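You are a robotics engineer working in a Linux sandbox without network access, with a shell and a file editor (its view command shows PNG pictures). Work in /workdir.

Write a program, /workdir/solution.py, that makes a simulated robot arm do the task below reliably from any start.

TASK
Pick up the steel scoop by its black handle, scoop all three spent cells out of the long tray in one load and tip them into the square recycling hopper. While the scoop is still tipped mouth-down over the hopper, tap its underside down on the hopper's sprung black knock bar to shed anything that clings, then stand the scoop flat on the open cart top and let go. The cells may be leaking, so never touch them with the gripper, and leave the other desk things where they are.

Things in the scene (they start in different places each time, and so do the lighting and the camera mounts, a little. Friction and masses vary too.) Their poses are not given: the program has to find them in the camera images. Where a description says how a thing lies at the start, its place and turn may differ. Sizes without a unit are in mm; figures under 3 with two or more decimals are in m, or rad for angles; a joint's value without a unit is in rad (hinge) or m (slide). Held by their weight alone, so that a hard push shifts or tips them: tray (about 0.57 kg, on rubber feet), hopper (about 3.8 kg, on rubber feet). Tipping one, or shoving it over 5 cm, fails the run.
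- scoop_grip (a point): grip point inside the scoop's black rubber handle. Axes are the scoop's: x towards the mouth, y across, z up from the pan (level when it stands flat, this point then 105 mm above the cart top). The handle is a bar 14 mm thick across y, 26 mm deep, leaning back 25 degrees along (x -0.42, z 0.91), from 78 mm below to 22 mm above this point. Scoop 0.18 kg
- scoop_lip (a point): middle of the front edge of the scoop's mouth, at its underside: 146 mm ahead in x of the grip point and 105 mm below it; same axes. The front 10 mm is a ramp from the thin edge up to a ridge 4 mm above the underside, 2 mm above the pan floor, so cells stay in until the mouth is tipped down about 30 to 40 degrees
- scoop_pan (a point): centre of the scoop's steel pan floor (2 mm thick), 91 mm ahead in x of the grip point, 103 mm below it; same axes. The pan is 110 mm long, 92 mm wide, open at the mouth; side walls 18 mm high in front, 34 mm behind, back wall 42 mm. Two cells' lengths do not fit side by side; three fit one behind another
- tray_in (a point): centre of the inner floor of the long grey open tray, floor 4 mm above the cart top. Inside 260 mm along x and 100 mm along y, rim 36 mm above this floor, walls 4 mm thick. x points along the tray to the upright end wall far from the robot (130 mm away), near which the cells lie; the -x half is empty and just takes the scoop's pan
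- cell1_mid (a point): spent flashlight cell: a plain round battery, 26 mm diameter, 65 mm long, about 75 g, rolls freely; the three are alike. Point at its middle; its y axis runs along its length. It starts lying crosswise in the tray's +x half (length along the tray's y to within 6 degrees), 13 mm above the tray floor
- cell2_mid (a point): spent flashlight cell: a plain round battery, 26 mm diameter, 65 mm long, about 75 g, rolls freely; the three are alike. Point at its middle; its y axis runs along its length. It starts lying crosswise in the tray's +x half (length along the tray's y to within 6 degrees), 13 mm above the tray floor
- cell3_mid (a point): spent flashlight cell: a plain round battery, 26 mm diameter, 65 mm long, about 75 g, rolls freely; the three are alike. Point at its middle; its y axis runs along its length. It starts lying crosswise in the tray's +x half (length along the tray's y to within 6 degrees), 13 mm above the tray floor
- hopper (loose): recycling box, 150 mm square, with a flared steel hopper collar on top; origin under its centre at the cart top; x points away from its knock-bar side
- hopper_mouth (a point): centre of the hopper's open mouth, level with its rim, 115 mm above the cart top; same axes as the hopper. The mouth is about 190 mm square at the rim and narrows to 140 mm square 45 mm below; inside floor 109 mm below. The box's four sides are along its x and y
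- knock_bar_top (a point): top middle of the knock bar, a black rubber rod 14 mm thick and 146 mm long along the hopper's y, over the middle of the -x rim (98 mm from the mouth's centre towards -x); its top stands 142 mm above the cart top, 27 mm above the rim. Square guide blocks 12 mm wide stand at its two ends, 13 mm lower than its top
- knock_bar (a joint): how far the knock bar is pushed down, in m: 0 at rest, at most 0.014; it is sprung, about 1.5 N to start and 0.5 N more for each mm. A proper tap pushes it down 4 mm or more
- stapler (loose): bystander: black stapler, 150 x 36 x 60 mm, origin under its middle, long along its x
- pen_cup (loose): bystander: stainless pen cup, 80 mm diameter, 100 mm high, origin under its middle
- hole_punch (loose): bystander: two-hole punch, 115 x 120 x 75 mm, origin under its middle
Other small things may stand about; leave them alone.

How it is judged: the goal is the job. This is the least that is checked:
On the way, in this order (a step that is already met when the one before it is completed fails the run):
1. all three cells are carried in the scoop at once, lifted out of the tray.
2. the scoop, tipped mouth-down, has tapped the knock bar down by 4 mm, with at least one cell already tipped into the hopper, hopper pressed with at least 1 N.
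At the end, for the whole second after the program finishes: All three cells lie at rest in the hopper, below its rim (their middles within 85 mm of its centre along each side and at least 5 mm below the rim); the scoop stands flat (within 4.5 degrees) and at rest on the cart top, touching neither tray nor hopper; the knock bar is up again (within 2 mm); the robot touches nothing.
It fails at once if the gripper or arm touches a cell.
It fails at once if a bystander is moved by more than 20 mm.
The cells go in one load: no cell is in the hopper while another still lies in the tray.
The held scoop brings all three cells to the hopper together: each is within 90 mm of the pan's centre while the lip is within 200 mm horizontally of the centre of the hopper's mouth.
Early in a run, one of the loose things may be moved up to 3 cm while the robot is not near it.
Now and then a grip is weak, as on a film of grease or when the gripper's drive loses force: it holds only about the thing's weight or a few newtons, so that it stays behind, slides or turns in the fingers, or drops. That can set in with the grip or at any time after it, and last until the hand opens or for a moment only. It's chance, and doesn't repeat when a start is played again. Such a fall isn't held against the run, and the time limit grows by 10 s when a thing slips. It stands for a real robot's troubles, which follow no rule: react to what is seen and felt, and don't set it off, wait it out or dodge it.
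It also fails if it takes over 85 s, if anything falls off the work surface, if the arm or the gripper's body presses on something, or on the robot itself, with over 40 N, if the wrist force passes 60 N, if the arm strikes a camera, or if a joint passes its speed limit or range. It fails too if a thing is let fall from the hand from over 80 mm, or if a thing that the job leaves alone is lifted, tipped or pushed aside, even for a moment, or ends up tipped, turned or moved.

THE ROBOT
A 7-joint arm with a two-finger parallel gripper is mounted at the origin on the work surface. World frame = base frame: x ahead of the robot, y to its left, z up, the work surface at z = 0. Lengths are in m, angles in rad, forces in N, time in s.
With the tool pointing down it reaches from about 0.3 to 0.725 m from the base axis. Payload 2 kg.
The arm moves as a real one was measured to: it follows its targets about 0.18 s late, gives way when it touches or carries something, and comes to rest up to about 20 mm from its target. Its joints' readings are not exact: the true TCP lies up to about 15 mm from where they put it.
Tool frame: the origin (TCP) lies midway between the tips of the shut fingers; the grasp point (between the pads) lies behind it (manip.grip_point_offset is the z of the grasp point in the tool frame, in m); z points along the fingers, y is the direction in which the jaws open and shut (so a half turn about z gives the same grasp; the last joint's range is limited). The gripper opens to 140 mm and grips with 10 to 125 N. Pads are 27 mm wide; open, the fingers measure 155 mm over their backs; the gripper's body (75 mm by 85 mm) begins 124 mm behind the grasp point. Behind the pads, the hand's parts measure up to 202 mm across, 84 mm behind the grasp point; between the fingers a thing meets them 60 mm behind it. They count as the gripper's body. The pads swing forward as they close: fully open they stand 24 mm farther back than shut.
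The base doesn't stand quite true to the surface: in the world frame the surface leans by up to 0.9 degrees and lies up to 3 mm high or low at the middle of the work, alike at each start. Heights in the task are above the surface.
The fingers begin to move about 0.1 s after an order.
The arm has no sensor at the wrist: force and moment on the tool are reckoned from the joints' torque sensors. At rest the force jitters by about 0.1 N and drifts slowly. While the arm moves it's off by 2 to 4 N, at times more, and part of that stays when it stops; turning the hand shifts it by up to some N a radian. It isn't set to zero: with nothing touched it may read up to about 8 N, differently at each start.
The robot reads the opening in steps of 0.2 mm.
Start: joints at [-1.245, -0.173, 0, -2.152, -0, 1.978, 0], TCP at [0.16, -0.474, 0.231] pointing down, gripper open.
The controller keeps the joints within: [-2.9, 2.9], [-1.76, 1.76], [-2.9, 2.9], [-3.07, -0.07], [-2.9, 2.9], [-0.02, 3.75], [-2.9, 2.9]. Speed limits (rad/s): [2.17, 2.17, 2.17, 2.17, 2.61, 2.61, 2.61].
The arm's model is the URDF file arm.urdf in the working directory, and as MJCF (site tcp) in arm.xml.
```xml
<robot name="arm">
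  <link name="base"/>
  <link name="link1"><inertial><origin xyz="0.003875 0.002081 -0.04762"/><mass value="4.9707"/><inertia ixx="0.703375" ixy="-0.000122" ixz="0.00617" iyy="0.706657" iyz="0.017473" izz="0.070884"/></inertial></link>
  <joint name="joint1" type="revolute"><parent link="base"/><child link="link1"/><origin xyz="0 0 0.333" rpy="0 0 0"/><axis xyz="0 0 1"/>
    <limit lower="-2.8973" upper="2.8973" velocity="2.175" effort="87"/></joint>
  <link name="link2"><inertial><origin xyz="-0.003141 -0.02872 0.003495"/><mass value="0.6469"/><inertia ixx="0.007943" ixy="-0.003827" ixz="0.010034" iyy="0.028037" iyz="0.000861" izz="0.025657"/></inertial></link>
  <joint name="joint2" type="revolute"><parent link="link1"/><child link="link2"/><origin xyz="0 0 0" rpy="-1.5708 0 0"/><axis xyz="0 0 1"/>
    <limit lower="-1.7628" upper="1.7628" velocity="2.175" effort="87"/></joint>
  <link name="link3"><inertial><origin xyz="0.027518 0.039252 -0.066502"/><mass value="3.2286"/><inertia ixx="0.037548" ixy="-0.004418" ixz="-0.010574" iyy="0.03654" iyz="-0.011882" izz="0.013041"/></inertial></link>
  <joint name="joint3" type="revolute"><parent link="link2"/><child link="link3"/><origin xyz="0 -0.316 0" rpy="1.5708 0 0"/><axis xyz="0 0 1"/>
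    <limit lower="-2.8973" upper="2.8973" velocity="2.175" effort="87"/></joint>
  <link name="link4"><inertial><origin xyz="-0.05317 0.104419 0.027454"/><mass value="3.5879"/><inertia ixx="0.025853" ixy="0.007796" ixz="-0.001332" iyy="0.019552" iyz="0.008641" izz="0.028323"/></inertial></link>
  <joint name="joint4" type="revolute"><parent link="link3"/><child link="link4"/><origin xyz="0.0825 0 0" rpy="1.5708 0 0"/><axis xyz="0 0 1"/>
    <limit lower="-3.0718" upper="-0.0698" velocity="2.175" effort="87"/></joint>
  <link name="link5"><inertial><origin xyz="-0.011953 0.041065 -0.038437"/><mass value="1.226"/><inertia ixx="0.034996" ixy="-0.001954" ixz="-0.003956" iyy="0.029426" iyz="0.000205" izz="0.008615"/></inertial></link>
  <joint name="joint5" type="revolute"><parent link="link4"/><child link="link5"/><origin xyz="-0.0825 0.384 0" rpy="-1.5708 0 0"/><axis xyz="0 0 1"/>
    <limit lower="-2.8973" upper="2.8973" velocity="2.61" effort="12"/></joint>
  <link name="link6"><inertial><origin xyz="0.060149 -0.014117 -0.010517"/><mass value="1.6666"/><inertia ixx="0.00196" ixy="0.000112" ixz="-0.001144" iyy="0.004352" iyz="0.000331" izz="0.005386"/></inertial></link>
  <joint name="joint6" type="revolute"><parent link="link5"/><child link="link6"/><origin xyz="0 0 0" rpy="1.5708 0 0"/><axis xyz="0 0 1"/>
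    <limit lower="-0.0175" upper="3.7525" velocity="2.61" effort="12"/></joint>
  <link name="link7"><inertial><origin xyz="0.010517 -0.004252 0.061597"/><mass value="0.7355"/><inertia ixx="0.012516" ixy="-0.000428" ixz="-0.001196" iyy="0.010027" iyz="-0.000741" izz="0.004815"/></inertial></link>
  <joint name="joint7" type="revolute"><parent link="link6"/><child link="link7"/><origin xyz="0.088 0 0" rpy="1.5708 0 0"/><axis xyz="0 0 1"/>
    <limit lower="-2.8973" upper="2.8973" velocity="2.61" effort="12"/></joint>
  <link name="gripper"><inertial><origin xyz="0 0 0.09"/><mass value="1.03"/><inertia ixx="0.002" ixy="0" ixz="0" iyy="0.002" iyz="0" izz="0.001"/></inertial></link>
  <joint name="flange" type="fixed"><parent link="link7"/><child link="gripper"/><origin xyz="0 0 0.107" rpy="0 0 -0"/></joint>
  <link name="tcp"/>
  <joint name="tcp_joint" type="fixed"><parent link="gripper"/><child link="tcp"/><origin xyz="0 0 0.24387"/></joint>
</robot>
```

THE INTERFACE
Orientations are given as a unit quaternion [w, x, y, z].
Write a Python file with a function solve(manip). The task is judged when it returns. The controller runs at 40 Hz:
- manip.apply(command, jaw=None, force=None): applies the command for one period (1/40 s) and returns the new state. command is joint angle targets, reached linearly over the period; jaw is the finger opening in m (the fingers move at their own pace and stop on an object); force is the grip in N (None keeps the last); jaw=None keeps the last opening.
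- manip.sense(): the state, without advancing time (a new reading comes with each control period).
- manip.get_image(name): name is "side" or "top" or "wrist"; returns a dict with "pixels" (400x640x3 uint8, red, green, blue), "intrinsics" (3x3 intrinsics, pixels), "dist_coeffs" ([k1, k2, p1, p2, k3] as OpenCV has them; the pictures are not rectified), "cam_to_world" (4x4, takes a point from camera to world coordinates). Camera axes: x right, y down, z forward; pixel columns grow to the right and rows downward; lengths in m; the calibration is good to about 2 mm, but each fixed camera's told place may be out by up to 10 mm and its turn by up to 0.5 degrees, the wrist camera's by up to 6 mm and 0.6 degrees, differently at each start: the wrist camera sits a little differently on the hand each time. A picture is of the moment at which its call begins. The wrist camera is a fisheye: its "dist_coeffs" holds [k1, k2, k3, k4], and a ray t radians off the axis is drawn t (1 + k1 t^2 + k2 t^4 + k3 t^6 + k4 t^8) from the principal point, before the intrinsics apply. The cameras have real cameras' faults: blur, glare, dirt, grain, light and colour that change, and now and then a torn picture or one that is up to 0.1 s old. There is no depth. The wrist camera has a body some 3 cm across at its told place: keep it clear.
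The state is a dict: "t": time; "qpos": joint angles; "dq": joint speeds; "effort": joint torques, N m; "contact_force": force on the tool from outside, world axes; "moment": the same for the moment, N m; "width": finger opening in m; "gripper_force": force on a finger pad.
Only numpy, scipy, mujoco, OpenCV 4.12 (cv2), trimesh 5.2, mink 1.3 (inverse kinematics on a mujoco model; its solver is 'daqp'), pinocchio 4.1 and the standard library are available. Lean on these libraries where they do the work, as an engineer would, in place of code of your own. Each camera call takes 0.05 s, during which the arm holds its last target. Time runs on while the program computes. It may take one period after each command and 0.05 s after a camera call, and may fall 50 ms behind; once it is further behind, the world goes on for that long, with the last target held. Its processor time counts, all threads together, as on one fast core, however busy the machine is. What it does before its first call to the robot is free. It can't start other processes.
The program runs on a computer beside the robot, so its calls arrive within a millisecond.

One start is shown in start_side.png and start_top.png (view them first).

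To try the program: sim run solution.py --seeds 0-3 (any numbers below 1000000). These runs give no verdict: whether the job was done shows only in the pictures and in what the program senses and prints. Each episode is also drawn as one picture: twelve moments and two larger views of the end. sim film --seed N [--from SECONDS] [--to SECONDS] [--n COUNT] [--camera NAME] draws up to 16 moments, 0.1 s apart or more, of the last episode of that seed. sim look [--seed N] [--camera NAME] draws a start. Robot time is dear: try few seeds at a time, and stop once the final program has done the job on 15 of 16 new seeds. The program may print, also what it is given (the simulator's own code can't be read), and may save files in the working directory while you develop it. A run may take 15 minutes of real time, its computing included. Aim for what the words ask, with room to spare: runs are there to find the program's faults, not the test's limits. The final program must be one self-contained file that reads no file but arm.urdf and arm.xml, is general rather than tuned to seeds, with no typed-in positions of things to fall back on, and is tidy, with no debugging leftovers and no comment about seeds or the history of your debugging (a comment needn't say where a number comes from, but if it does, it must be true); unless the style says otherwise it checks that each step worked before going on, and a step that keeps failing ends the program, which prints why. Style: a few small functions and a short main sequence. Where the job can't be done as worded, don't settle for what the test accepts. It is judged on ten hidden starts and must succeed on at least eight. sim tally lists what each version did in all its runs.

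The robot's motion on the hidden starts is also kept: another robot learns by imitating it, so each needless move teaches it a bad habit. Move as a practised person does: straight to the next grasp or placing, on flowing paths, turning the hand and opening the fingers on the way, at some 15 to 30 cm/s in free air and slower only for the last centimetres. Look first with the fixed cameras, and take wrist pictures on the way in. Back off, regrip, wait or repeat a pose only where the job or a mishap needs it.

View /workdir/start_side.png

View /workdir/start_top.png

```bash
cd /workdir; ls -la; cat arm.xml; sim --help; sim run --help; sim look --help; sim film --help; nproc; free -g
```

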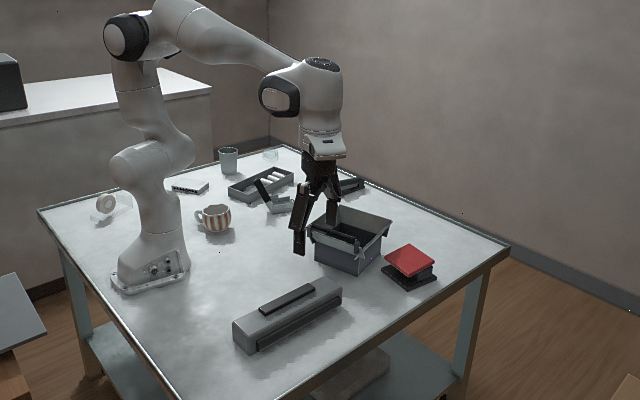

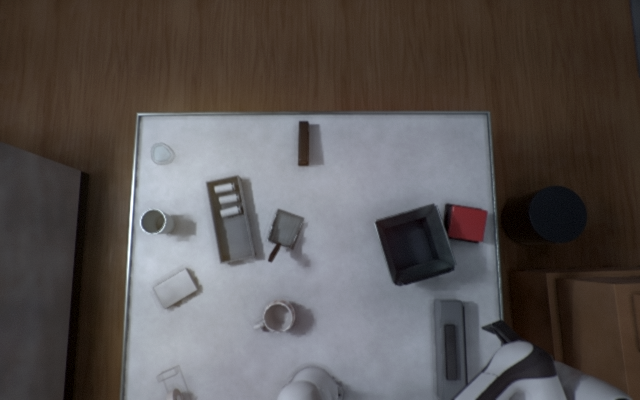

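```text
total 652
drwxr-xr-x  3 agent agent   4096 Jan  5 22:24 .
drwxr-xr-x 23 root  root    4096 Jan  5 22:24 ..
-rw-r--r--  1 agent agent   3564 Jan  1  1970 arm.urdf
-rw-r--r--  1 agent agent   2537 Jan  1  1970 arm.xml
drwxr-xr-x  2 agent agent   4096 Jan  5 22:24 pics
-rw-r--r--  1 agent agent 350747 Jan  1  1970 start_side.png
-rw-r--r--  1 agent agent 291556 Jan  1  1970 start_top.png
<mujoco model="arm">
  <compiler angle="radian" eulerseq="XYZ"/>
  <worldbody>
    <body name="link1" pos="0 0 0.333" euler="0 0 0">
      <joint name="joint1" axis="0 0 1" range="-2.8973 2.8973" armature="0.0347"/>
      <inertial pos="0.003875 0.002081 -0.04762" mass="4.9707" fullinertia="0.703375 0.706657 0.070884 -0.000122 0.00617 0.017473"/>
      <body name="link2" pos="0 0 0" euler="-1.5708 0 0">
        <joint name="joint2" axis="0 0 1" range="-1.7628 1.7628" armature="0.0878"/>
        <inertial pos="-0.003141 -0.02872 0.003495" mass="0.6469" fullinertia="0.007943 0.028037 0.025657 -0.003827 0.010034 0.000861"/>
        <body name="link3" pos="0 -0.316 0" euler="1.5708 0 0">
          <joint name="joint3" axis="0 0 1" range="-2.8973 2.8973" armature="0.0958"/>
          <inertial pos="0.027518 0.039252 -0.066502" mass="3.2286" fullinertia="0.037548 0.03654 0.013041 -0.004418 -0.010574 -0.011882"/>
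          <body name="link4" pos="0.0825 0 0" euler="1.5708 0 0">
            <joint name="joint4" axis="0 0 1" range="-3.0718 -0.0698" armature="0.032"/>
            <inertial pos="-0.05317 0.104419 0.027454" mass="3.5879" fullinertia="0.025853 0.019552 0.028323 0.007796 -0.001332 0.008641"/>
            <body name="link5" pos="-0.0825 0.384 0" euler="-1.5708 0 0">
              <joint name="joint5" axis="0 0 1" range="-2.8973 2.8973" armature="0.0621"/>
              <inertial pos="-0.011953 0.041065 -0.038437" mass="1.226" fullinertia="0.034996 0.029426 0.008615 -0.001954 -0.003956 0.000205"/>
              <body name="link6" pos="0 0 0" euler="1.5708 0 0">
                <joint name="joint6" axis="0 0 1" range="-0.0175 3.7525" armature="0.0664"/>
                <inertial pos="0.060149 -0.014117 -0.010517" mass="1.6666" fullinertia="0.00196 0.004352 0.005386 0.000112 -0.001144 0.000331"/>
                <body name="link7" pos="0.088 0 0" euler="1.5708 0 0">
                  <joint name="joint7" axis="0 0 1" range="-2.8973 2.8973" armature="0.021"/>
                  <inertial pos="0.010517 -0.004252 0.061597" mass="0.7355" fullinertia="0.012516 0.010027 0.004815 -0.000428 -0.001196 -0.000741"/>
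                  <body name="gripper" pos="0 0 0.107" euler="0 0 -0">
                    <inertial pos="0 0 0.090" mass="1.03" diaginertia="0.002 0.002 0.001"/>
                    <site name="tcp" pos="0 0 0.24387"/>
                  </body>
                </body>
              </body>
            </body>
          </body>
        </body>
      </body>
    </body>
  </worldbody>
</mujoco>usage: sim [-h] {run,look,film,tally} ...

positional arguments:
  {run,look,film,tally}

options:
  -h, --help            show this help message and exit
usage: sim run [-h] [--seeds SEEDS] [--film] program

positional arguments:
  program

options:
  -h, --help     show this help message and exit
  --seeds SEEDS
  --film
usage: sim look [-h] [--seed SEED] [--camera CAMERA]

options:
  -h, --help       show this help message and exit
  --seed SEED
  --camera CAMERA
usage: sim film [-h] [--seed SEED] [--from START] [--to STOP] [--n N]
                [--camera CAMERA]

options:
  -h, --help       show this help message and exit
  --seed SEED
  --from START
  --to STOP
  --n N
  --camera CAMERA
4
               total        used        free      shared  buff/cache   available
Mem:               7           0           6           0           0           7
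Swap:              0           0           0
```

```bash
cd /workdir; mkdir -p d; cat > grab.py <<'E'
import numpy as np, pickle, os, time
def solve(manip):
    out={}
    for n in ("top","side","wrist"):
        out[n]=[manip.get_image(n) for _ in range(3)]
    out['s']=manip.sense()
    print(out['s'], manip.grip_point_offset, [a for a in dir(manip) if not a.startswith('_')])
    for n in ("top","side","wrist"):
        print(n,{k:np.round(v,4).tolist() for k,v in out[n][0].items() if k!='pixels'})
    fn='d/start_%d.pkl'%time.time_ns()
    print(fn)
    pickle.dump(out,open(fn,'wb'))
E
time sim run grab.py --seeds 0-3; ls d pics; sim look --seed 5; sim tally
```

```text
seed 0: ran (1.75 s)
  peaks (forces smoothed over 0.04 s; joint_speed as a share of its limit): {'wrist_N': 0.06, 'joint_speed': 0.0}
  printed:
    {'t': 0.45, 'qpos': array([-1.24496778e+00, -1.72643580e-01,  4.04146214e-05, -2.15344431e+00,
           -5.52170562e-05,  1.97828662e+00,  2.20091882e-05]), 'dq': array([-2.82448583e-04, -8.56049019e-04, -3.43924274e-04, -4.02606825e-04,
            9.63482603e-05,  5.78207713e-04,  4.25776203e-04]), 'effort': array([ -1.34941025, -27.33080153,  -1.41662549,  26.0498338 ,
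             0.25892359,   3.18275542,   0.10839271]), 'contact_force': array([ 2.22894419,  1.72623523, -2.96371868]), 'moment': array([ 0.27795029, -0.20218985,  0.07425531]), 'gripper_force': 0.0, 'width': 0.139995} -0.0188 ['Unreachable', 'apply', 'get_image', 'grip_point_offset', 'sense']
    top {'intrinsics': [[393.66, 0.0, 311.07], [0.0, 392.64, 201.75], [0.0, 0.0, 1.0]], 'dist_coeffs': [-0.0514, 0.0538, -0.0002, 0.0007, -0.0175], 'cam_to_world': [[-0.0101, -0.986, 0.1662, 0.4062], [-0.9999, 0.0103, 0.0002, -0.009], [-0.0019, -0.1662, -0.9861, 1.2559], [0.0, 0.0, 0.0, 1.0]]}
    side {'intrinsics': [[489.59, 0.0, 316.41], [0.0, 489.59, 177.19], [0.0, 0.0, 1.0]], 'dist_coeffs': [0.0, 0.0, 0.0, 0.0, 0.0], 'cam_to_world': [[0.7435, -0.274, 0.61, -0.4615], [-0.6687, -0.3052, 0.678, -1.184], [0.0004, -0.912, -0.4102, 0.8098], [0.0, 0.0, 0.0, 1.0]]}
    wrist {'intrinsics': [[419.3, 0.0, 319.5], [0.0, 419.0, 199.5], [0.0, 0.0, 1.0]], 'dist_coeffs': [-0.012, 0.0, 0.0, 0.0], 'cam_to_world': [[0.9474, 0.3112, 0.0743, 0.1269], [0.3199, -0.9225, -0.2161, -0.404], [0.0013, 0.2285, -0.9735, 0.4547], [0.0, 0.0, 0.0, 1.0]]}
    d/start_1799187877010032076.pkl
seed 1: ran (1.75 s)
  peaks (forces smoothed over 0.04 s; joint_speed as a share of its limit): {'wrist_N': 0.06, 'joint_speed': 0.0}
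  printed:
    {'t': 0.45, 'qpos': array([-1.24501458e+00, -1.72665005e-01,  1.57354782e-05, -2.15348592e+00,
           -1.07654767e-05,  1.97829139e+00, -2.58201816e-05]), 'dq': array([-5.35009240e-04, -6.27066795e-04,  6.46639680e-05, -3.90878829e-04,
            5.22227234e-04, -2.44698239e-04,  2.73777674e-04]), 'effort': array([  0.83493287, -26.60056193,   0.71224776,  23.969674  ,
             0.6980327 ,   2.46707381,   0.06251586]), 'contact_force': array([-0.3216597 , -3.34484256, -0.60202729]), 'moment': array([-0.03829583,  0.00243433, -0.03800892]), 'gripper_force': 0.0, 'width': 0.139995} -0.0188 ['Unreachable', 'apply', 'get_image', 'grip_point_offset', 'sense']
    top {'intrinsics': [[393.66, 0.0, 311.07], [0.0, 392.64, 201.75], [0.0, 0.0, 1.0]], 'dist_coeffs': [-0.0514, 0.0538, -0.0002, 0.0007, -0.0175], 'cam_to_world': [[-0.0201, -0.9846, 0.1737, 0.3829], [-0.9998, 0.0214, 0.0055, 0.0027], [-0.0092, -0.1736, -0.9848, 1.2746], [0.0, 0.0, 0.0, 1.0]]}
    side {'intrinsics': [[489.59, 0.0, 316.41], [0.0, 489.59, 177.19], [0.0, 0.0, 1.0]], 'dist_coeffs': [0.0, 0.0, 0.0, 0.0, 0.0], 'cam_to_world': [[0.7317, -0.3055, 0.6093, -0.4621], [-0.681, -0.289, 0.6729, -1.1698], [-0.0295, -0.9073, -0.4195, 0.8259], [0.0, 0.0, 0.0, 1.0]]}
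    wrist {'intrinsics': [[419.3, 0.0, 319.5], [0.0, 419.0, 199.5], [0.0, 0.0, 1.0]], 'dist_coeffs': [-0.012, 0.0, 0.0, 0.0], 'cam_to_world': [[0.9474, 0.3112, 0.0743, 0.1269], [0.3199, -0.9225, -0.2161, -0.404], [0.0013, 0.2285, -0.9735, 0.4547], [0.0, 0.0, 0.0, 1.0]]}
    d/start_1799187876843094647.pkl
seed 2: ran (1.75 s)
  peaks (forces smoothed over 0.04 s; joint_speed as a share of its limit): {'wrist_N': 0.06, 'joint_speed': 0.0}
  printed:
    {'t': 0.45, 'qpos': array([-1.24502658e+00, -1.72695025e-01, -5.39480022e-06, -2.15345787e+00,
           -2.84958646e-05,  1.97827829e+00,  5.11850941e-06]), 'dq': array([ 0.00037167, -0.00044435,  0.000164  , -0.00016802, -0.00016327,
            0.00046999, -0.00015497]), 'effort': array([ 7.71930946e-02, -2.72984347e+01,  2.36530524e-02,  2.56529268e+01,
            5.10321682e-01,  2.83800456e+00,  1.97637607e-01]), 'contact_force': array([-0.08245294,  0.01611454, -3.15304907]), 'moment': array([ 0.06587049, -0.23119384,  0.02324011]), 'gripper_force': 0.0, 'width': 0.139995} -0.0188 ['Unreachable', 'apply', 'get_image', 'grip_point_offset', 'sense']
    top {'intrinsics': [[393.66, 0.0, 311.07], [0.0, 392.64, 201.75], [0.0, 0.0, 1.0]], 'dist_coeffs': [-0.0514, 0.0538, -0.0002, 0.0007, -0.0175], 'cam_to_world': [[0.0114, -0.9852, 0.1712, 0.3977], [-0.9997, -0.0151, -0.0204, 0.0172], [0.0227, -0.1709, -0.985, 1.2859], [0.0, 0.0, 0.0, 1.0]]}
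    side {'intrinsics': [[489.59, 0.0, 316.41], [0.0, 489.59, 177.19], [0.0, 0.0, 1.0]], 'dist_coeffs': [0.0, 0.0, 0.0, 0.0, 0.0], 'cam_to_world': [[0.7317, -0.2848, 0.6193, -0.4638], [-0.6816, -0.3126, 0.6615, -1.1644], [0.0052, -0.9062, -0.4229, 0.8488], [0.0, 0.0, 0.0, 1.0]]}
    wrist {'intrinsics': [[419.3, 0.0, 319.5], [0.0, 419.0, 199.5], [0.0, 0.0, 1.0]], 'dist_coeffs': [-0.012, 0.0, 0.0, 0.0], 'cam_to_world': [[0.9474, 0.3112, 0.0743, 0.1269], [0.3199, -0.9225, -0.2161, -0.404], [0.0013, 0.2285, -0.9735, 0.4547], [0.0, 0.0, 0.0, 1.0]]}
    d/start_1799187876802021797.pkl
seed 3: ran (1.75 s)
  peaks (forces smoothed over 0.04 s; joint_speed as a share of its limit): {'wrist_N': 0.06, 'joint_speed': 0.0}
  printed:
    {'t': 0.45, 'qpos': array([-1.24501550e+00, -1.72657925e-01, -3.88658018e-05, -2.15345046e+00,
           -3.19870686e-06,  1.97830374e+00,  2.54788321e-05]), 'dq': array([ 3.97698174e-05, -2.19232191e-04,  4.94512492e-04, -4.09052290e-06,
            7.29606619e-05, -6.08764447e-04, -1.81205119e-04]), 'effort': array([ -0.80829038, -24.55098363,  -1.01284032,  23.1606899 ,
             0.49559326,   2.47782619,   0.13727988]), 'contact_force': array([1.21448911, 1.03357228, 2.01815175]), 'moment': array([-0.02565118, -0.1012946 ,  0.05726674]), 'gripper_force': 0.0, 'width': 0.139995} -0.0188 ['Unreachable', 'apply', 'get_image', 'grip_point_offset', 'sense']
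    top {'intrinsics': [[393.66, 0.0, 311.07], [0.0, 392.64, 201.75], [0.0, 0.0, 1.0]], 'dist_coeffs': [-0.0514, 0.0538, -0.0002, 0.0007, -0.0175], 'cam_to_world': [[0.0233, -0.9898, 0.1408, 0.4113], [-0.9997, -0.022, 0.011, 0.0015], [-0.0078, -0.141, -0.99, 1.2837], [0.0, 0.0, 0.0, 1.0]]}
    side {'intrinsics': [[489.59, 0.0, 316.41], [0.0, 489.59, 177.19], [0.0, 0.0, 1.0]], 'dist_coeffs': [0.0, 0.0, 0.0, 0.0, 0.0], 'cam_to_world': [[0.7327, -0.2715, 0.624, -0.482], [-0.6805, -0.3063, 0.6657, -1.1563], [0.0104, -0.9124, -0.4091, 0.8126], [0.0, 0.0, 0.0, 1.0]]}
    wrist {'intrinsics': [[419.3, 0.0, 319.5], [0.0, 419.0, 199.5], [0.0, 0.0, 1.0]], 'dist_coeffs': [-0.012, 0.0, 0.0, 0.0], 'cam_to_world': [[0.9474, 0.3112, 0.0743, 0.1269], [0.3199, -0.9225, -0.2161, -0.404], [0.0013, 0.2285, -0.9735, 0.4547], [0.0, 0.0, 0.0, 1.0]]}
    d/start_1799187876778291380.pkl
4 run
d:
start_1799187876778291380.pkl
start_1799187876802021797.pkl
start_1799187876843094647.pkl
start_1799187877010032076.pkl

pics:
picture: /workdir/pics/look_1.png
version 1, grab.py: 4 runs, on seeds 0-3; peak wrist force 0 N, highest fall 0 mm, largest shift of a thing to be left alone 0 mm
The program as it stands hasn't run.

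real	0m6.910s
user	0m0.022s
sys	0m0.009s
```

```bash
cd /workdir; sed -i '/print(out\|print(n,/d; /for n in ("top","side","wrist"):$/{x;s/^/x/;/xx/{x;d};x}' grab.py; cat grab.py; sim run grab.py --seeds 4-15 | grep -c ran
cat > mont.py <<'E'
import pickle,glob,cv2,numpy as np
D=[pickle.load(open(f,'rb')) for f in sorted(glob.glob('d/start_*'))]
def mont(ims,c):
    while len(ims)%c: ims.append(ims[0]*0)
    return np.vstack([np.hstack(ims[i:i+c]) for i in range(0,len(ims),c)])[...,::-1]
cv2.imwrite('pics/top.png',mont([d['top'][0]['pixels'][80:400,100:520] for d in D],4))
cv2.imwrite('pics/side.png',mont([d['side'][0]['pixels'][90:330,100:520] for d in D],4))
cv2.imwrite('pics/wrist.png',mont([d['wrist'][0]['pixels'] for d in D[:4]],2))
E
python3 mont.py
```

View /workdir/pics/top.png

View /workdir/pics/side.png

View /workdir/pics/wrist.png

View /workdir/pics/look_1.png

```text
import numpy as np, pickle, os, time
def solve(manip):
    out={}
    for n in ("top","side","wrist"):
        out[n]=[manip.get_image(n) for _ in range(3)]
    out['s']=manip.sense()
    fn='d/start_%d.pkl'%time.time_ns()
    print(fn)
    pickle.dump(out,open(fn,'wb'))
12
```

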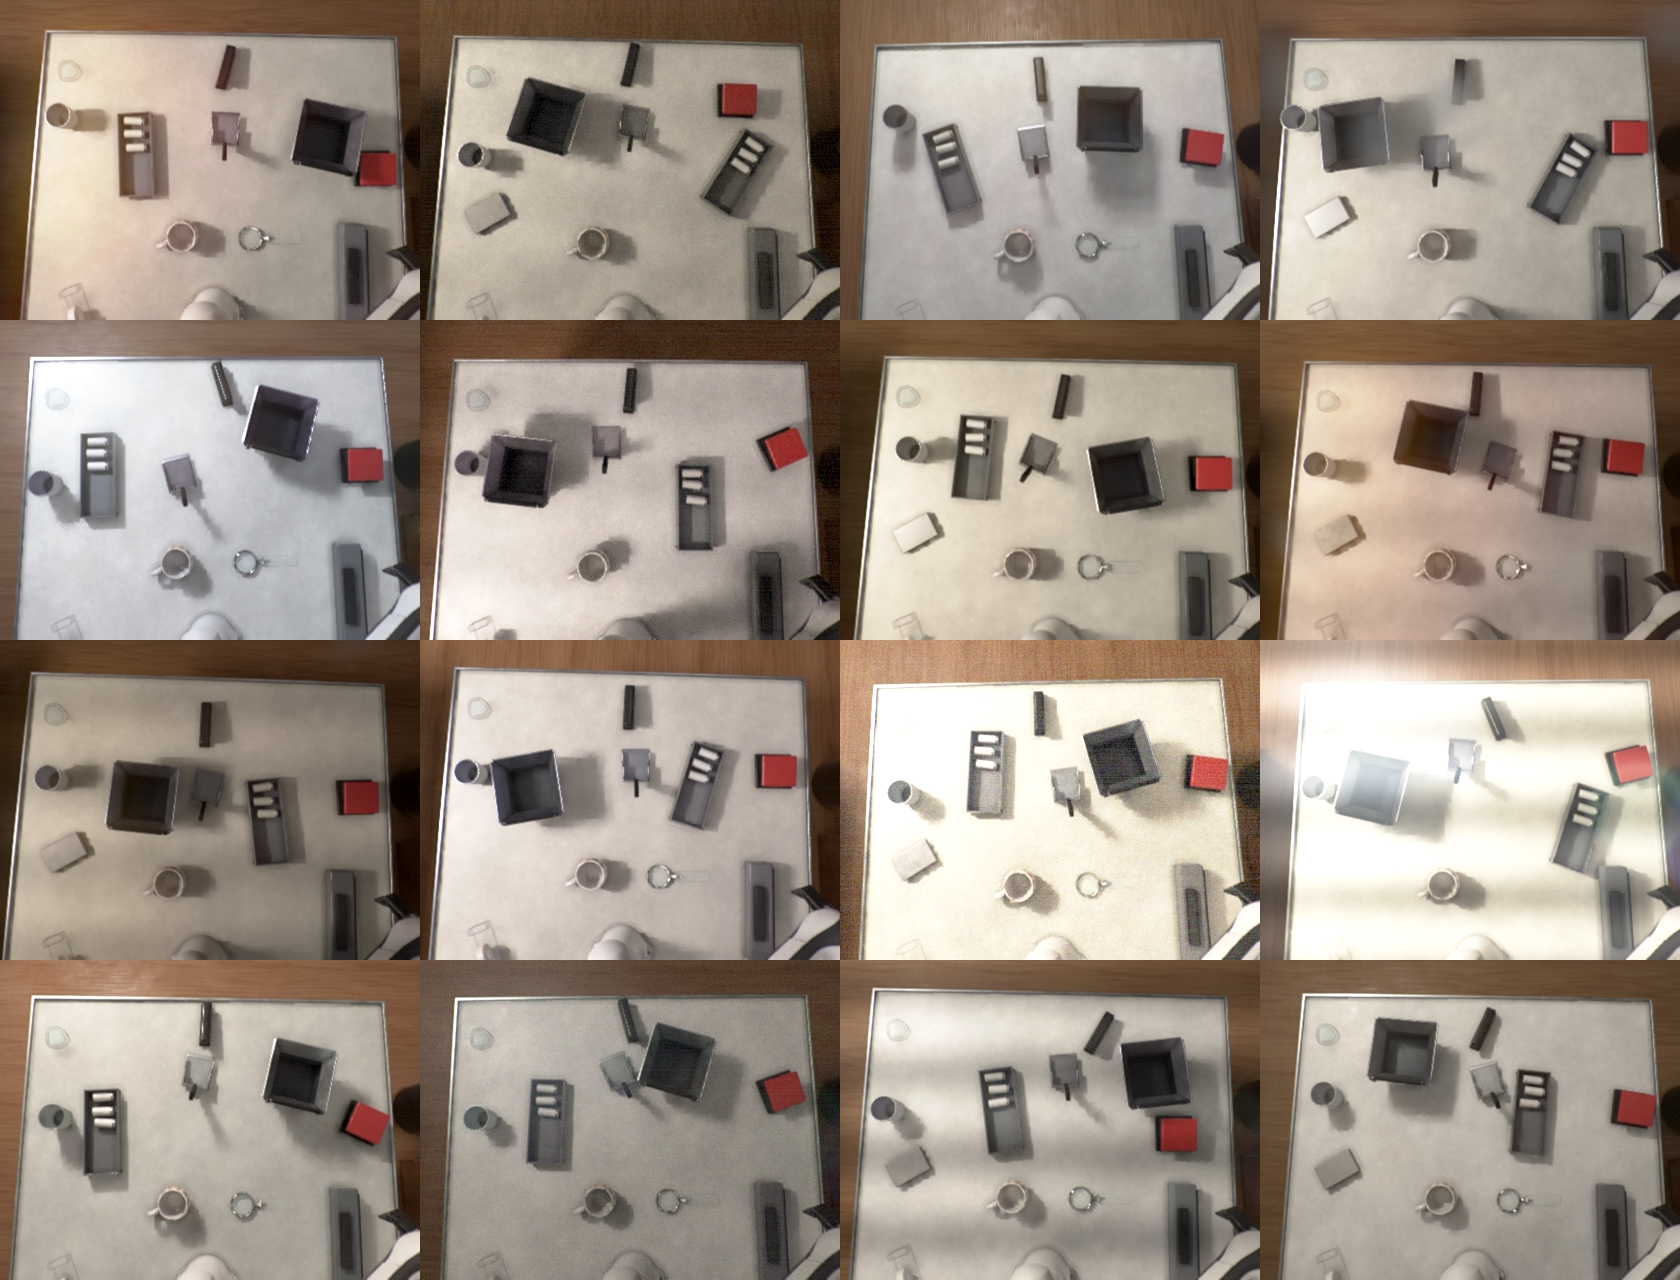

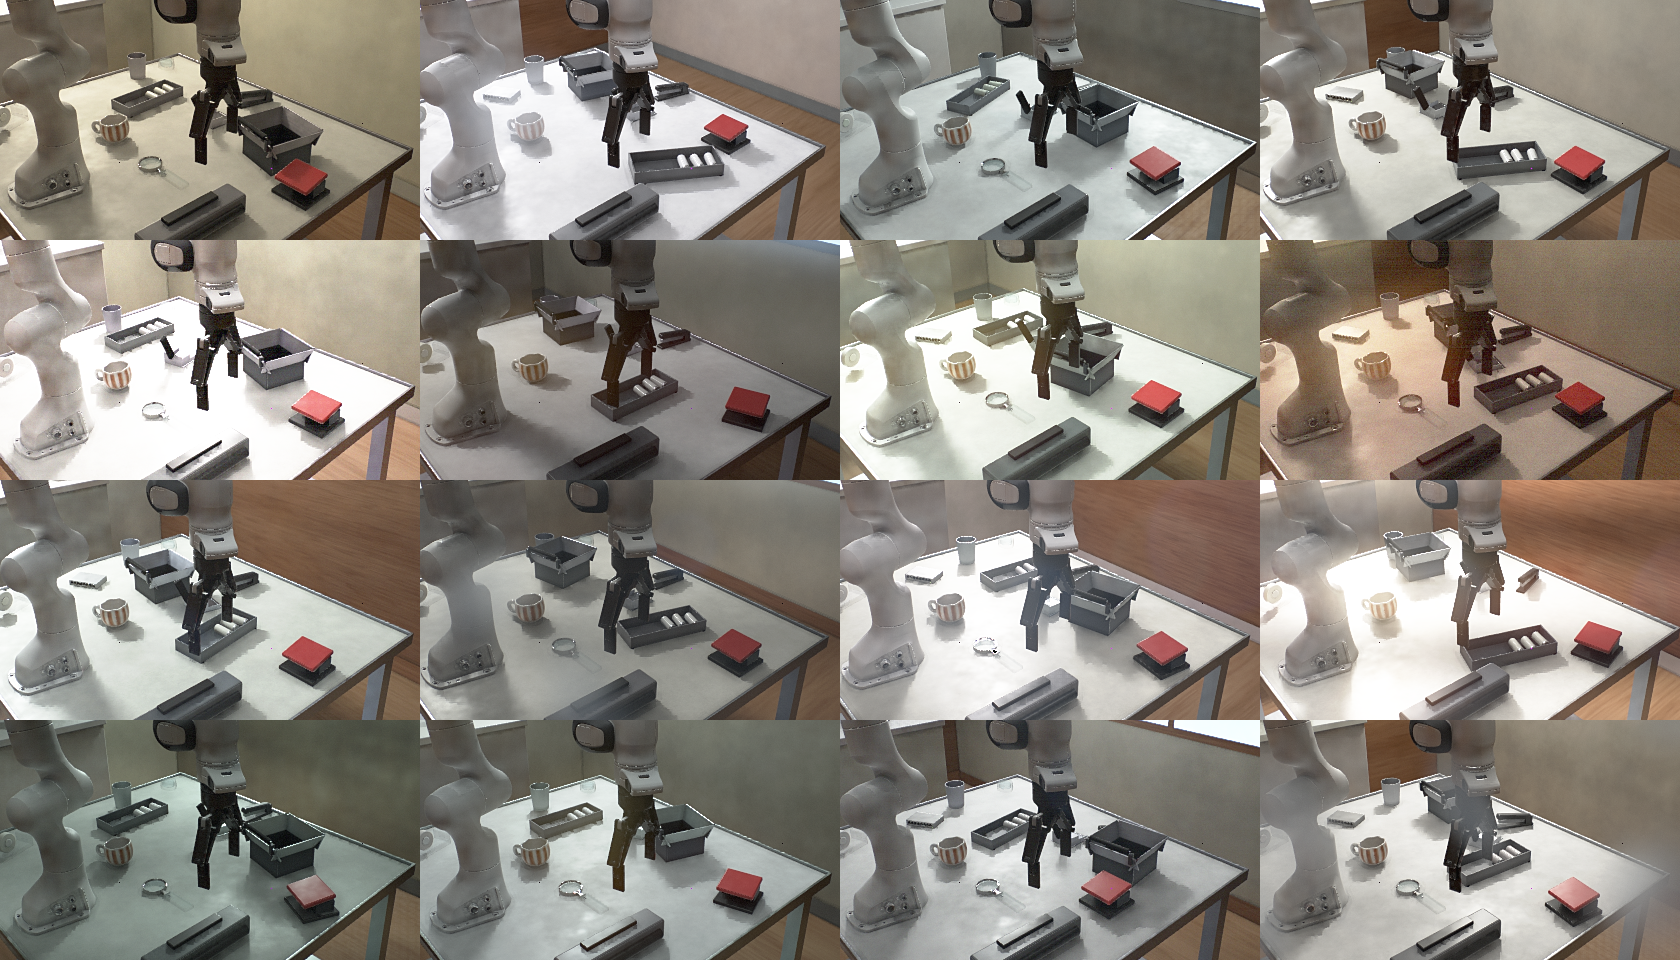

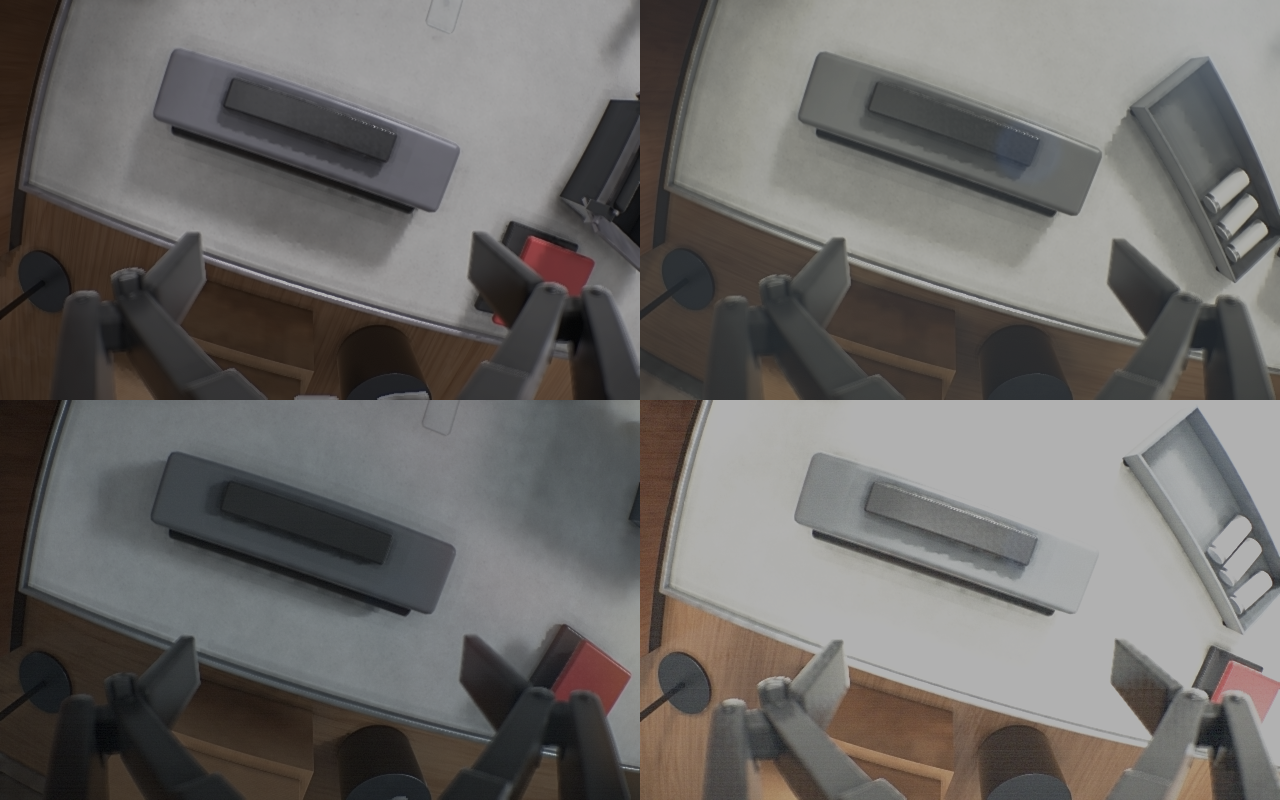

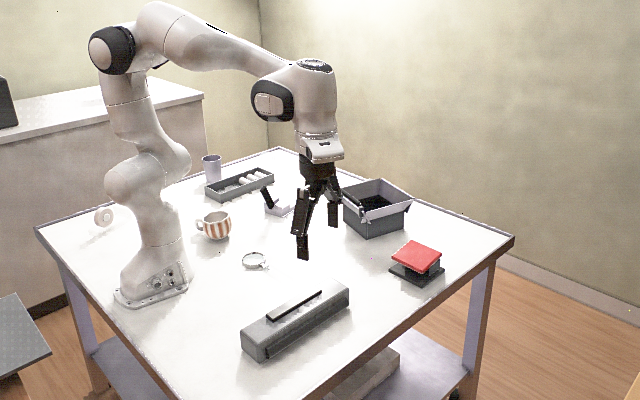

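```bash
cd /workdir; cat > coarse.py <<'E'
import pickle,glob,cv2,numpy as np,time
from mont import mont,D
cv2.setNumThreads(1)
def project(v,P):
    T=v['cam_to_world'];K=v['intrinsics'];k=v['dist_coeffs']
    p=(P-T[:3,3])@T[:3,:3]
    x,y=p[...,0]/p[...,2],p[...,1]/p[...,2];r2=x*x+y*y
    s=1+r2*(k[0]+r2*(k[1]+r2*k[4]))
    return np.stack([K[0,0]*(x*s+2*k[2]*x*y+k[3]*(r2+2*x*x))+K[0,2],K[1,1]*(y*s+k[2]*(r2+2*y*y)+2*k[3]*x*y)+K[1,2]],-1)
def rects(v):
    res=.004;n=320;c=np.array([.55,0])
    g=(np.arange(n)-n/2)*res
    X,Y=np.meshgrid(g+c[0],g+c[1]);uv=project(v,np.stack([X,Y,0*X],-1)).astype('f4')
    im=cv2.remap(np.log(v['pixels'].astype('f4').mean(2)+15),uv[...,0],uv[...,1],cv2.INTER_LINEAR,borderMode=cv2.BORDER_REPLICATE)
    cam=v['cam_to_world'][:3,3];best={}
    for a in range(-45,45,3):
        M=cv2.getRotationMatrix2D((n/2,n/2),a,1)
        r=cv2.warpAffine(im,M,(n,n),borderMode=cv2.BORDER_REPLICATE)
        gx=cv2.Sobel(r,-1,1,0)/8;gy=cv2.Sobel(r,-1,0,1)/8;m=cv2.magnitude(gx,gy)+.03;gx/=m;gy/=m
        for name,(L,W,h) in dict(tray=(.268,.108,.04),hopper=(.2,.194,.115),scoop=(.11,.092,.02)).items():
            s=cam[2]/(cam[2]-h);l,w=int(round(L*s/res/2)),int(round(W*s/res/2))
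            bx=cv2.blur(gx,(1,2*w+1));by=cv2.blur(gy,(2*l+1,1))
            S=np.array([np.roll(bx,-l,1),-np.roll(bx,l,1),np.roll(by,-w,0),-np.roll(by,w,0)])
            sc=S.mean(0)+S.min(0)*.5
            _,mx,_,loc=cv2.minMaxLoc(sc)
            p=(cv2.invertAffineTransform(M)@[*loc,1]-n/2)*res+c;p=cam[:2]+(p-cam[:2])/s
            if mx>best.get(name,(0,))[0]:best[name]=(mx,*p,a,L,W,h)
    return best
if __name__=='__main__':
  ims=[];z=[]
  for d in D:
    v=d['top'][0];t=time.time();b=rects(v);print(round(time.time()-t,2),{k:np.round(x[:4],2).tolist() for k,x in b.items()})
    for k in ('hopper','scoop'):
        u=project(v,np.array([b[k][1],b[k][2],b[k][6]]));z.append(cv2.resize(cv2.getRectSubPix(v['pixels'],(100,100),tuple(u)),(250,250),interpolation=cv2.INTER_CUBIC))
  cv2.imwrite('pics/a.png',mont(z,8))
E
python3 coarse.py
```

View /workdir/pics/a.png

```text
0.09 {'tray': [0.88, 0.48, 0.24, 6.0], 'hopper': [0.95, 0.54, -0.35, -9.0], 'scoop': [0.9, 0.57, 0.27, 3.0]}
0.08 {'tray': [1.16, 0.46, -0.34, -33.0], 'hopper': [1.2, 0.62, 0.26, -15.0], 'scoop': [1.03, 0.54, -0.4, -33.0]}
0.08 {'tray': [0.99, 0.46, 0.33, 18.0], 'hopper': [1.26, 0.6, -0.17, -3.0], 'scoop': [1.03, 0.55, 0.36, 18.0]}
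0.08 {'tray': [1.09, 0.43, -0.29, -30.0], 'hopper': [0.81, 0.56, 0.35, 12.0], 'scoop': [0.99, 0.51, -0.34, -36.0]}
0.09 {'tray': [0.87, 0.5, 0.34, 3.0], 'hopper': [0.84, 0.64, -0.22, -15.0], 'scoop': [0.89, 0.55, 0.36, 3.0]}
0.09 {'tray': [0.99, 0.41, -0.2, 0.0], 'hopper': [0.9, 0.51, 0.32, -6.0], 'scoop': [1.02, 0.61, 0.07, 0.0]}
0.08 {'tray': [0.99, 0.55, 0.25, -3.0], 'hopper': [0.89, 0.5, -0.21, 12.0], 'scoop': [1.12, 0.57, 0.06, -21.0]}
0.09 {'tray': [1.1, 0.51, -0.27, -12.0], 'hopper': [0.95, 0.61, 0.14, -12.0], 'scoop': [0.99, 0.6, -0.29, -15.0]}
0.09 {'tray': [1.04, 0.42, -0.19, 6.0], 'hopper': [0.85, 0.48, 0.19, -3.0], 'scoop': [0.95, 0.51, -0.19, 3.0]}
0.08 {'tray': [1.06, 0.52, -0.21, -15.0], 'hopper': [0.82, 0.49, 0.31, 15.0], 'scoop': [1.02, 0.6, -0.25, -21.0]}
0.09 {'tray': [0.79, 0.59, 0.2, -3.0], 'hopper': [1.07, 0.61, -0.21, 12.0], 'scoop': [0.83, 0.22, -0.62, 3.0]}
0.09 {'tray': [1.04, 0.39, -0.32, -21.0], 'hopper': [0.55, 0.16, -0.53, 3.0], 'scoop': [0.91, 0.47, -0.36, -24.0]}
0.09 {'tray': [0.86, 0.44, 0.33, 3.0], 'hopper': [0.81, 0.61, -0.27, -12.0], 'scoop': [0.98, 0.5, -0.63, 3.0]}
0.09 {'tray': [0.79, 0.48, 0.29, -3.0], 'hopper': [0.8, 0.66, -0.14, -15.0], 'scoop': [0.86, 0.21, -0.62, 3.0]}
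0.09 {'tray': [0.81, 0.49, 0.15, 9.0], 'hopper': [1.11, 0.61, -0.31, 6.0], 'scoop': [0.99, 0.58, 0.18, 12.0]}
0.09 {'tray': [1.13, 0.5, -0.17, -6.0], 'hopper': [1.17, 0.67, 0.23, -6.0], 'scoop': [0.86, 0.59, -0.18, -3.0]}
```

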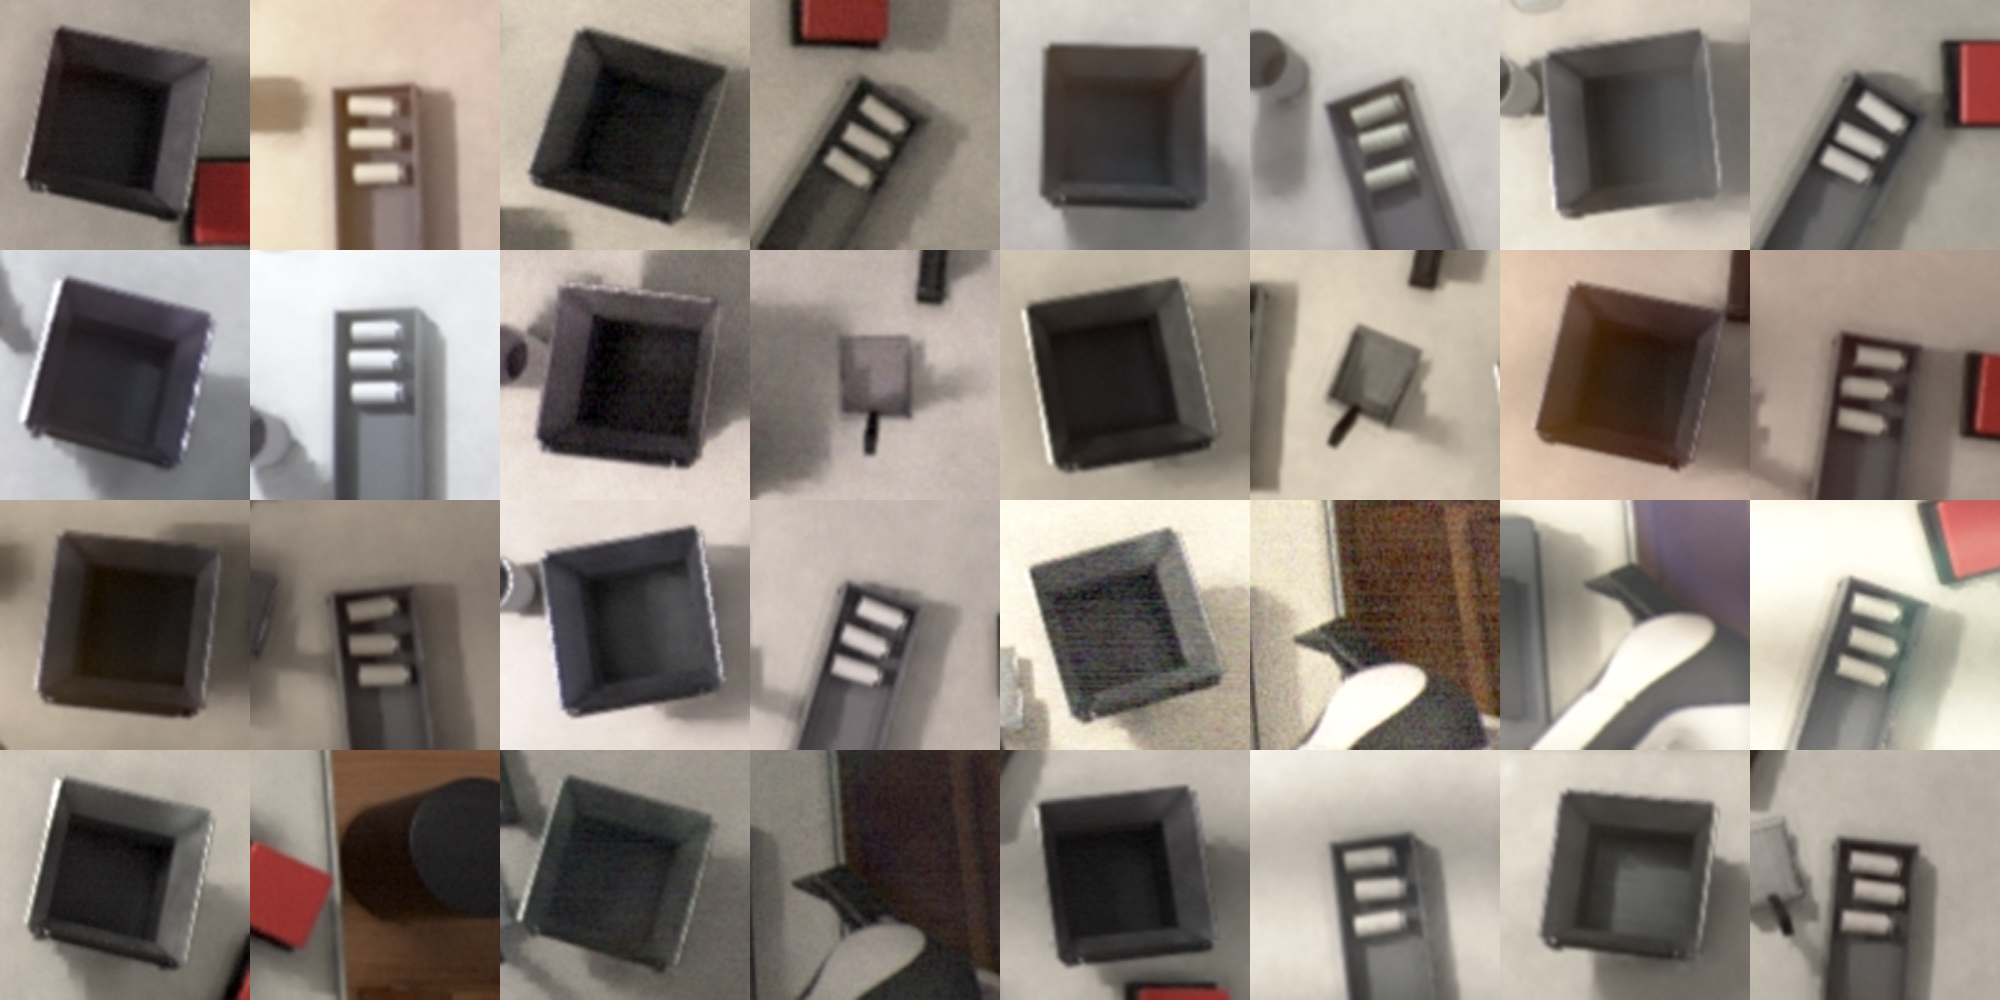

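```bash
cd /workdir; cat > base.py <<'E'
import cv2, mink, mujoco, numpy as np
from scipy.spatial.transform import Rotation as Rot
cv2.setNumThreads(1)
def pose(x=0,y=0,z=0,yaw=0,pitch=0,roll=0):
    T=np.eye(4);T[:3,:3]=Rot.from_euler('ZYX',[yaw,pitch,roll]).as_matrix();T[:3,3]=x,y,z;return T
inv=np.linalg.inv
M=mujoco.MjModel.from_xml_path('arm.xml');C=mink.Configuration(M)
ft=mink.FrameTask('tcp','site',1,.5);pt=mink.PostureTask(M,np.array([1,1,10,1,3,1,1])*1e-3);pt.set_target(np.array([0,-.2,0,-2.1,0,2,0]));lim=[mink.ConfigurationLimit(M,min_distance_from_limits=.05)]
def fk(q):
    C.update(q);return C.get_transform_frame_to_world('tcp','site').as_matrix()
def ik(T,q,n=3):
    C.update(q);ft.set_target(mink.SE3.from_matrix(T))
    for _ in range(n):C.integrate_inplace(mink.solve_ik(C,[ft,pt],1,'daqp',damping=3e-4,limits=lim),1)
    return C.q.copy()
def grasp(lean): return pose(pitch=-lean)@pose(roll=np.pi)@pose(z=.0188)
E
cat > t.py <<'E'
from base import *
import time,pickle,glob
np.set_printoptions(precision=2,suppress=True,linewidth=150)
r=np.radians
for lean in (0,10,20,25,30):
  print(lean)
  G=grasp(r(lean))
  for n,T in dict(t1=pose(.41,-.2)@pose(-.01,0,.004,pitch=r(5))@pose(-.146,0,.105),t2=pose(.39,-.2,0,r(-25))@pose(-.01,0,.004,pitch=r(5))@pose(-.146,0,.105),
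     h=pose(.67,.23,0,r(-6))@pose(-.098,0,.16,pitch=r(50))@pose(-.091,0,.105),h2=pose(.70,.2,0,r(15))@pose(-.098,0,.16,pitch=r(50))@pose(-.091,0,.105)).items():
    t=time.time();q=ik(T@G,np.array([0,-.2,0,-2.1,0,2,0]),100);print('  ',n,q,(fk(q)-T@G)[:3,3]*1000,round((time.time()-t)*10,2))
d=pickle.load(open(glob.glob('d/start*')[0],'rb'));np.set_printoptions(precision=4);print(inv(fk(d['s']['qpos']))@d['wrist'][2]['cam_to_world'],fk(d['s']['qpos']))
E
python3 t.py
```

```text
0
   t1 [-0.6  -0.49 -0.01 -2.78 -0.07  2.22 -0.57] [0. 0. 0.] 0.07
   t2 [-0.48 -0.62 -0.   -2.87 -0.01  2.17 -0.05] [ 0. -0.  0.] 0.06
   h [-0.12  0.97  0.49 -0.82  0.03  0.91  0.71] [-101.48  -86.2   -90.2 ] 0.06
   h2 [ 0.29  1.15  0.02 -0.16  0.    0.52  0.03] [-151.17  -34.44  -29.55] 0.06
10
   t1 [-0.68 -0.64 -0.02 -2.93  0.07  2.35 -0.73] [0.01 0.   0.  ] 0.06
   t2 [-0.1  -0.91 -0.49 -3.02 -0.48  2.2   0.29] [ 1.4  -0.74  1.05] 0.06
   h [ 0.12  0.94  0.25 -0.58  0.1   0.88  0.56] [-72.61 -40.35 -47.13] 0.06
   h2 [ 0.26  0.83  0.02 -0.82 -0.    0.95  0.03] [-114.18  -35.94  -68.14] 0.06
20
   t1 [-0.19 -0.96 -0.79 -3.02 -0.63  2.34 -0.35] [ 1.15 -1.25  1.02] 0.06
   t2 [ 0.48 -1.71 -1.07 -3.02 -1.26  1.54  0.79] [14.75 -7.92  9.81] 0.06
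   h [ 0.24  1.1   0.12 -0.14  0.16  0.8   0.52] [-41.32 -16.02 -18.99] 0.07
   h2 [ 0.27  0.93  0.01 -0.49  0.    0.9   0.02] [-67.81 -19.83 -34.08] 0.06
25
   t1 [ 0.02 -1.44 -1.18 -3.02 -1.13  2.   -0.1 ] [ 0.99 -1.25  1.09] 0.06
   t2 [ 0.48 -1.71 -1.07 -3.02 -1.3   1.58  0.78] [ 29.75 -16.16  19.26] 0.06
   h [ 0.27  0.77  0.03 -0.71  0.16  1.09  0.45] [-27.33 -12.43 -13.14] 0.06
   h2 [ 0.27  0.36  0.   -1.46  0.    1.41  0.02] [-117.43  -33.91  -55.55] 0.06
30
   t1 [-1.99 -1.6   1.07 -3.02  1.49  1.36 -1.82] [ 2.71 -4.98  3.25] 0.06
   t2 [ 1.96  0.68 -2.85 -2.96 -2.39  3.7   2.07] [ 5.03  0.24 -4.67] 0.06
   h [ 0.29  0.88  0.03 -0.47  0.14  1.04  0.47] [-3.75 -1.14 -1.81] 0.06
   h2 [ 0.28  0.76  0.   -0.71  0.    1.13  0.02] [-28.92  -8.37 -13.16] 0.06
[[ 0.0001  0.973   0.2309 -0.0764]
 [-1.      0.0004 -0.0012  0.009 ]
 [-0.0013 -0.2309  0.973  -0.2246]
 [ 0.      0.      0.      1.    ]] [[ 0.3201 -0.9474 -0.0008  0.1598]
 [-0.9474 -0.3201  0.0023 -0.4729]
 [-0.0025  0.     -1.      0.23  ]
 [ 0.      0.      0.      1.    ]]
```

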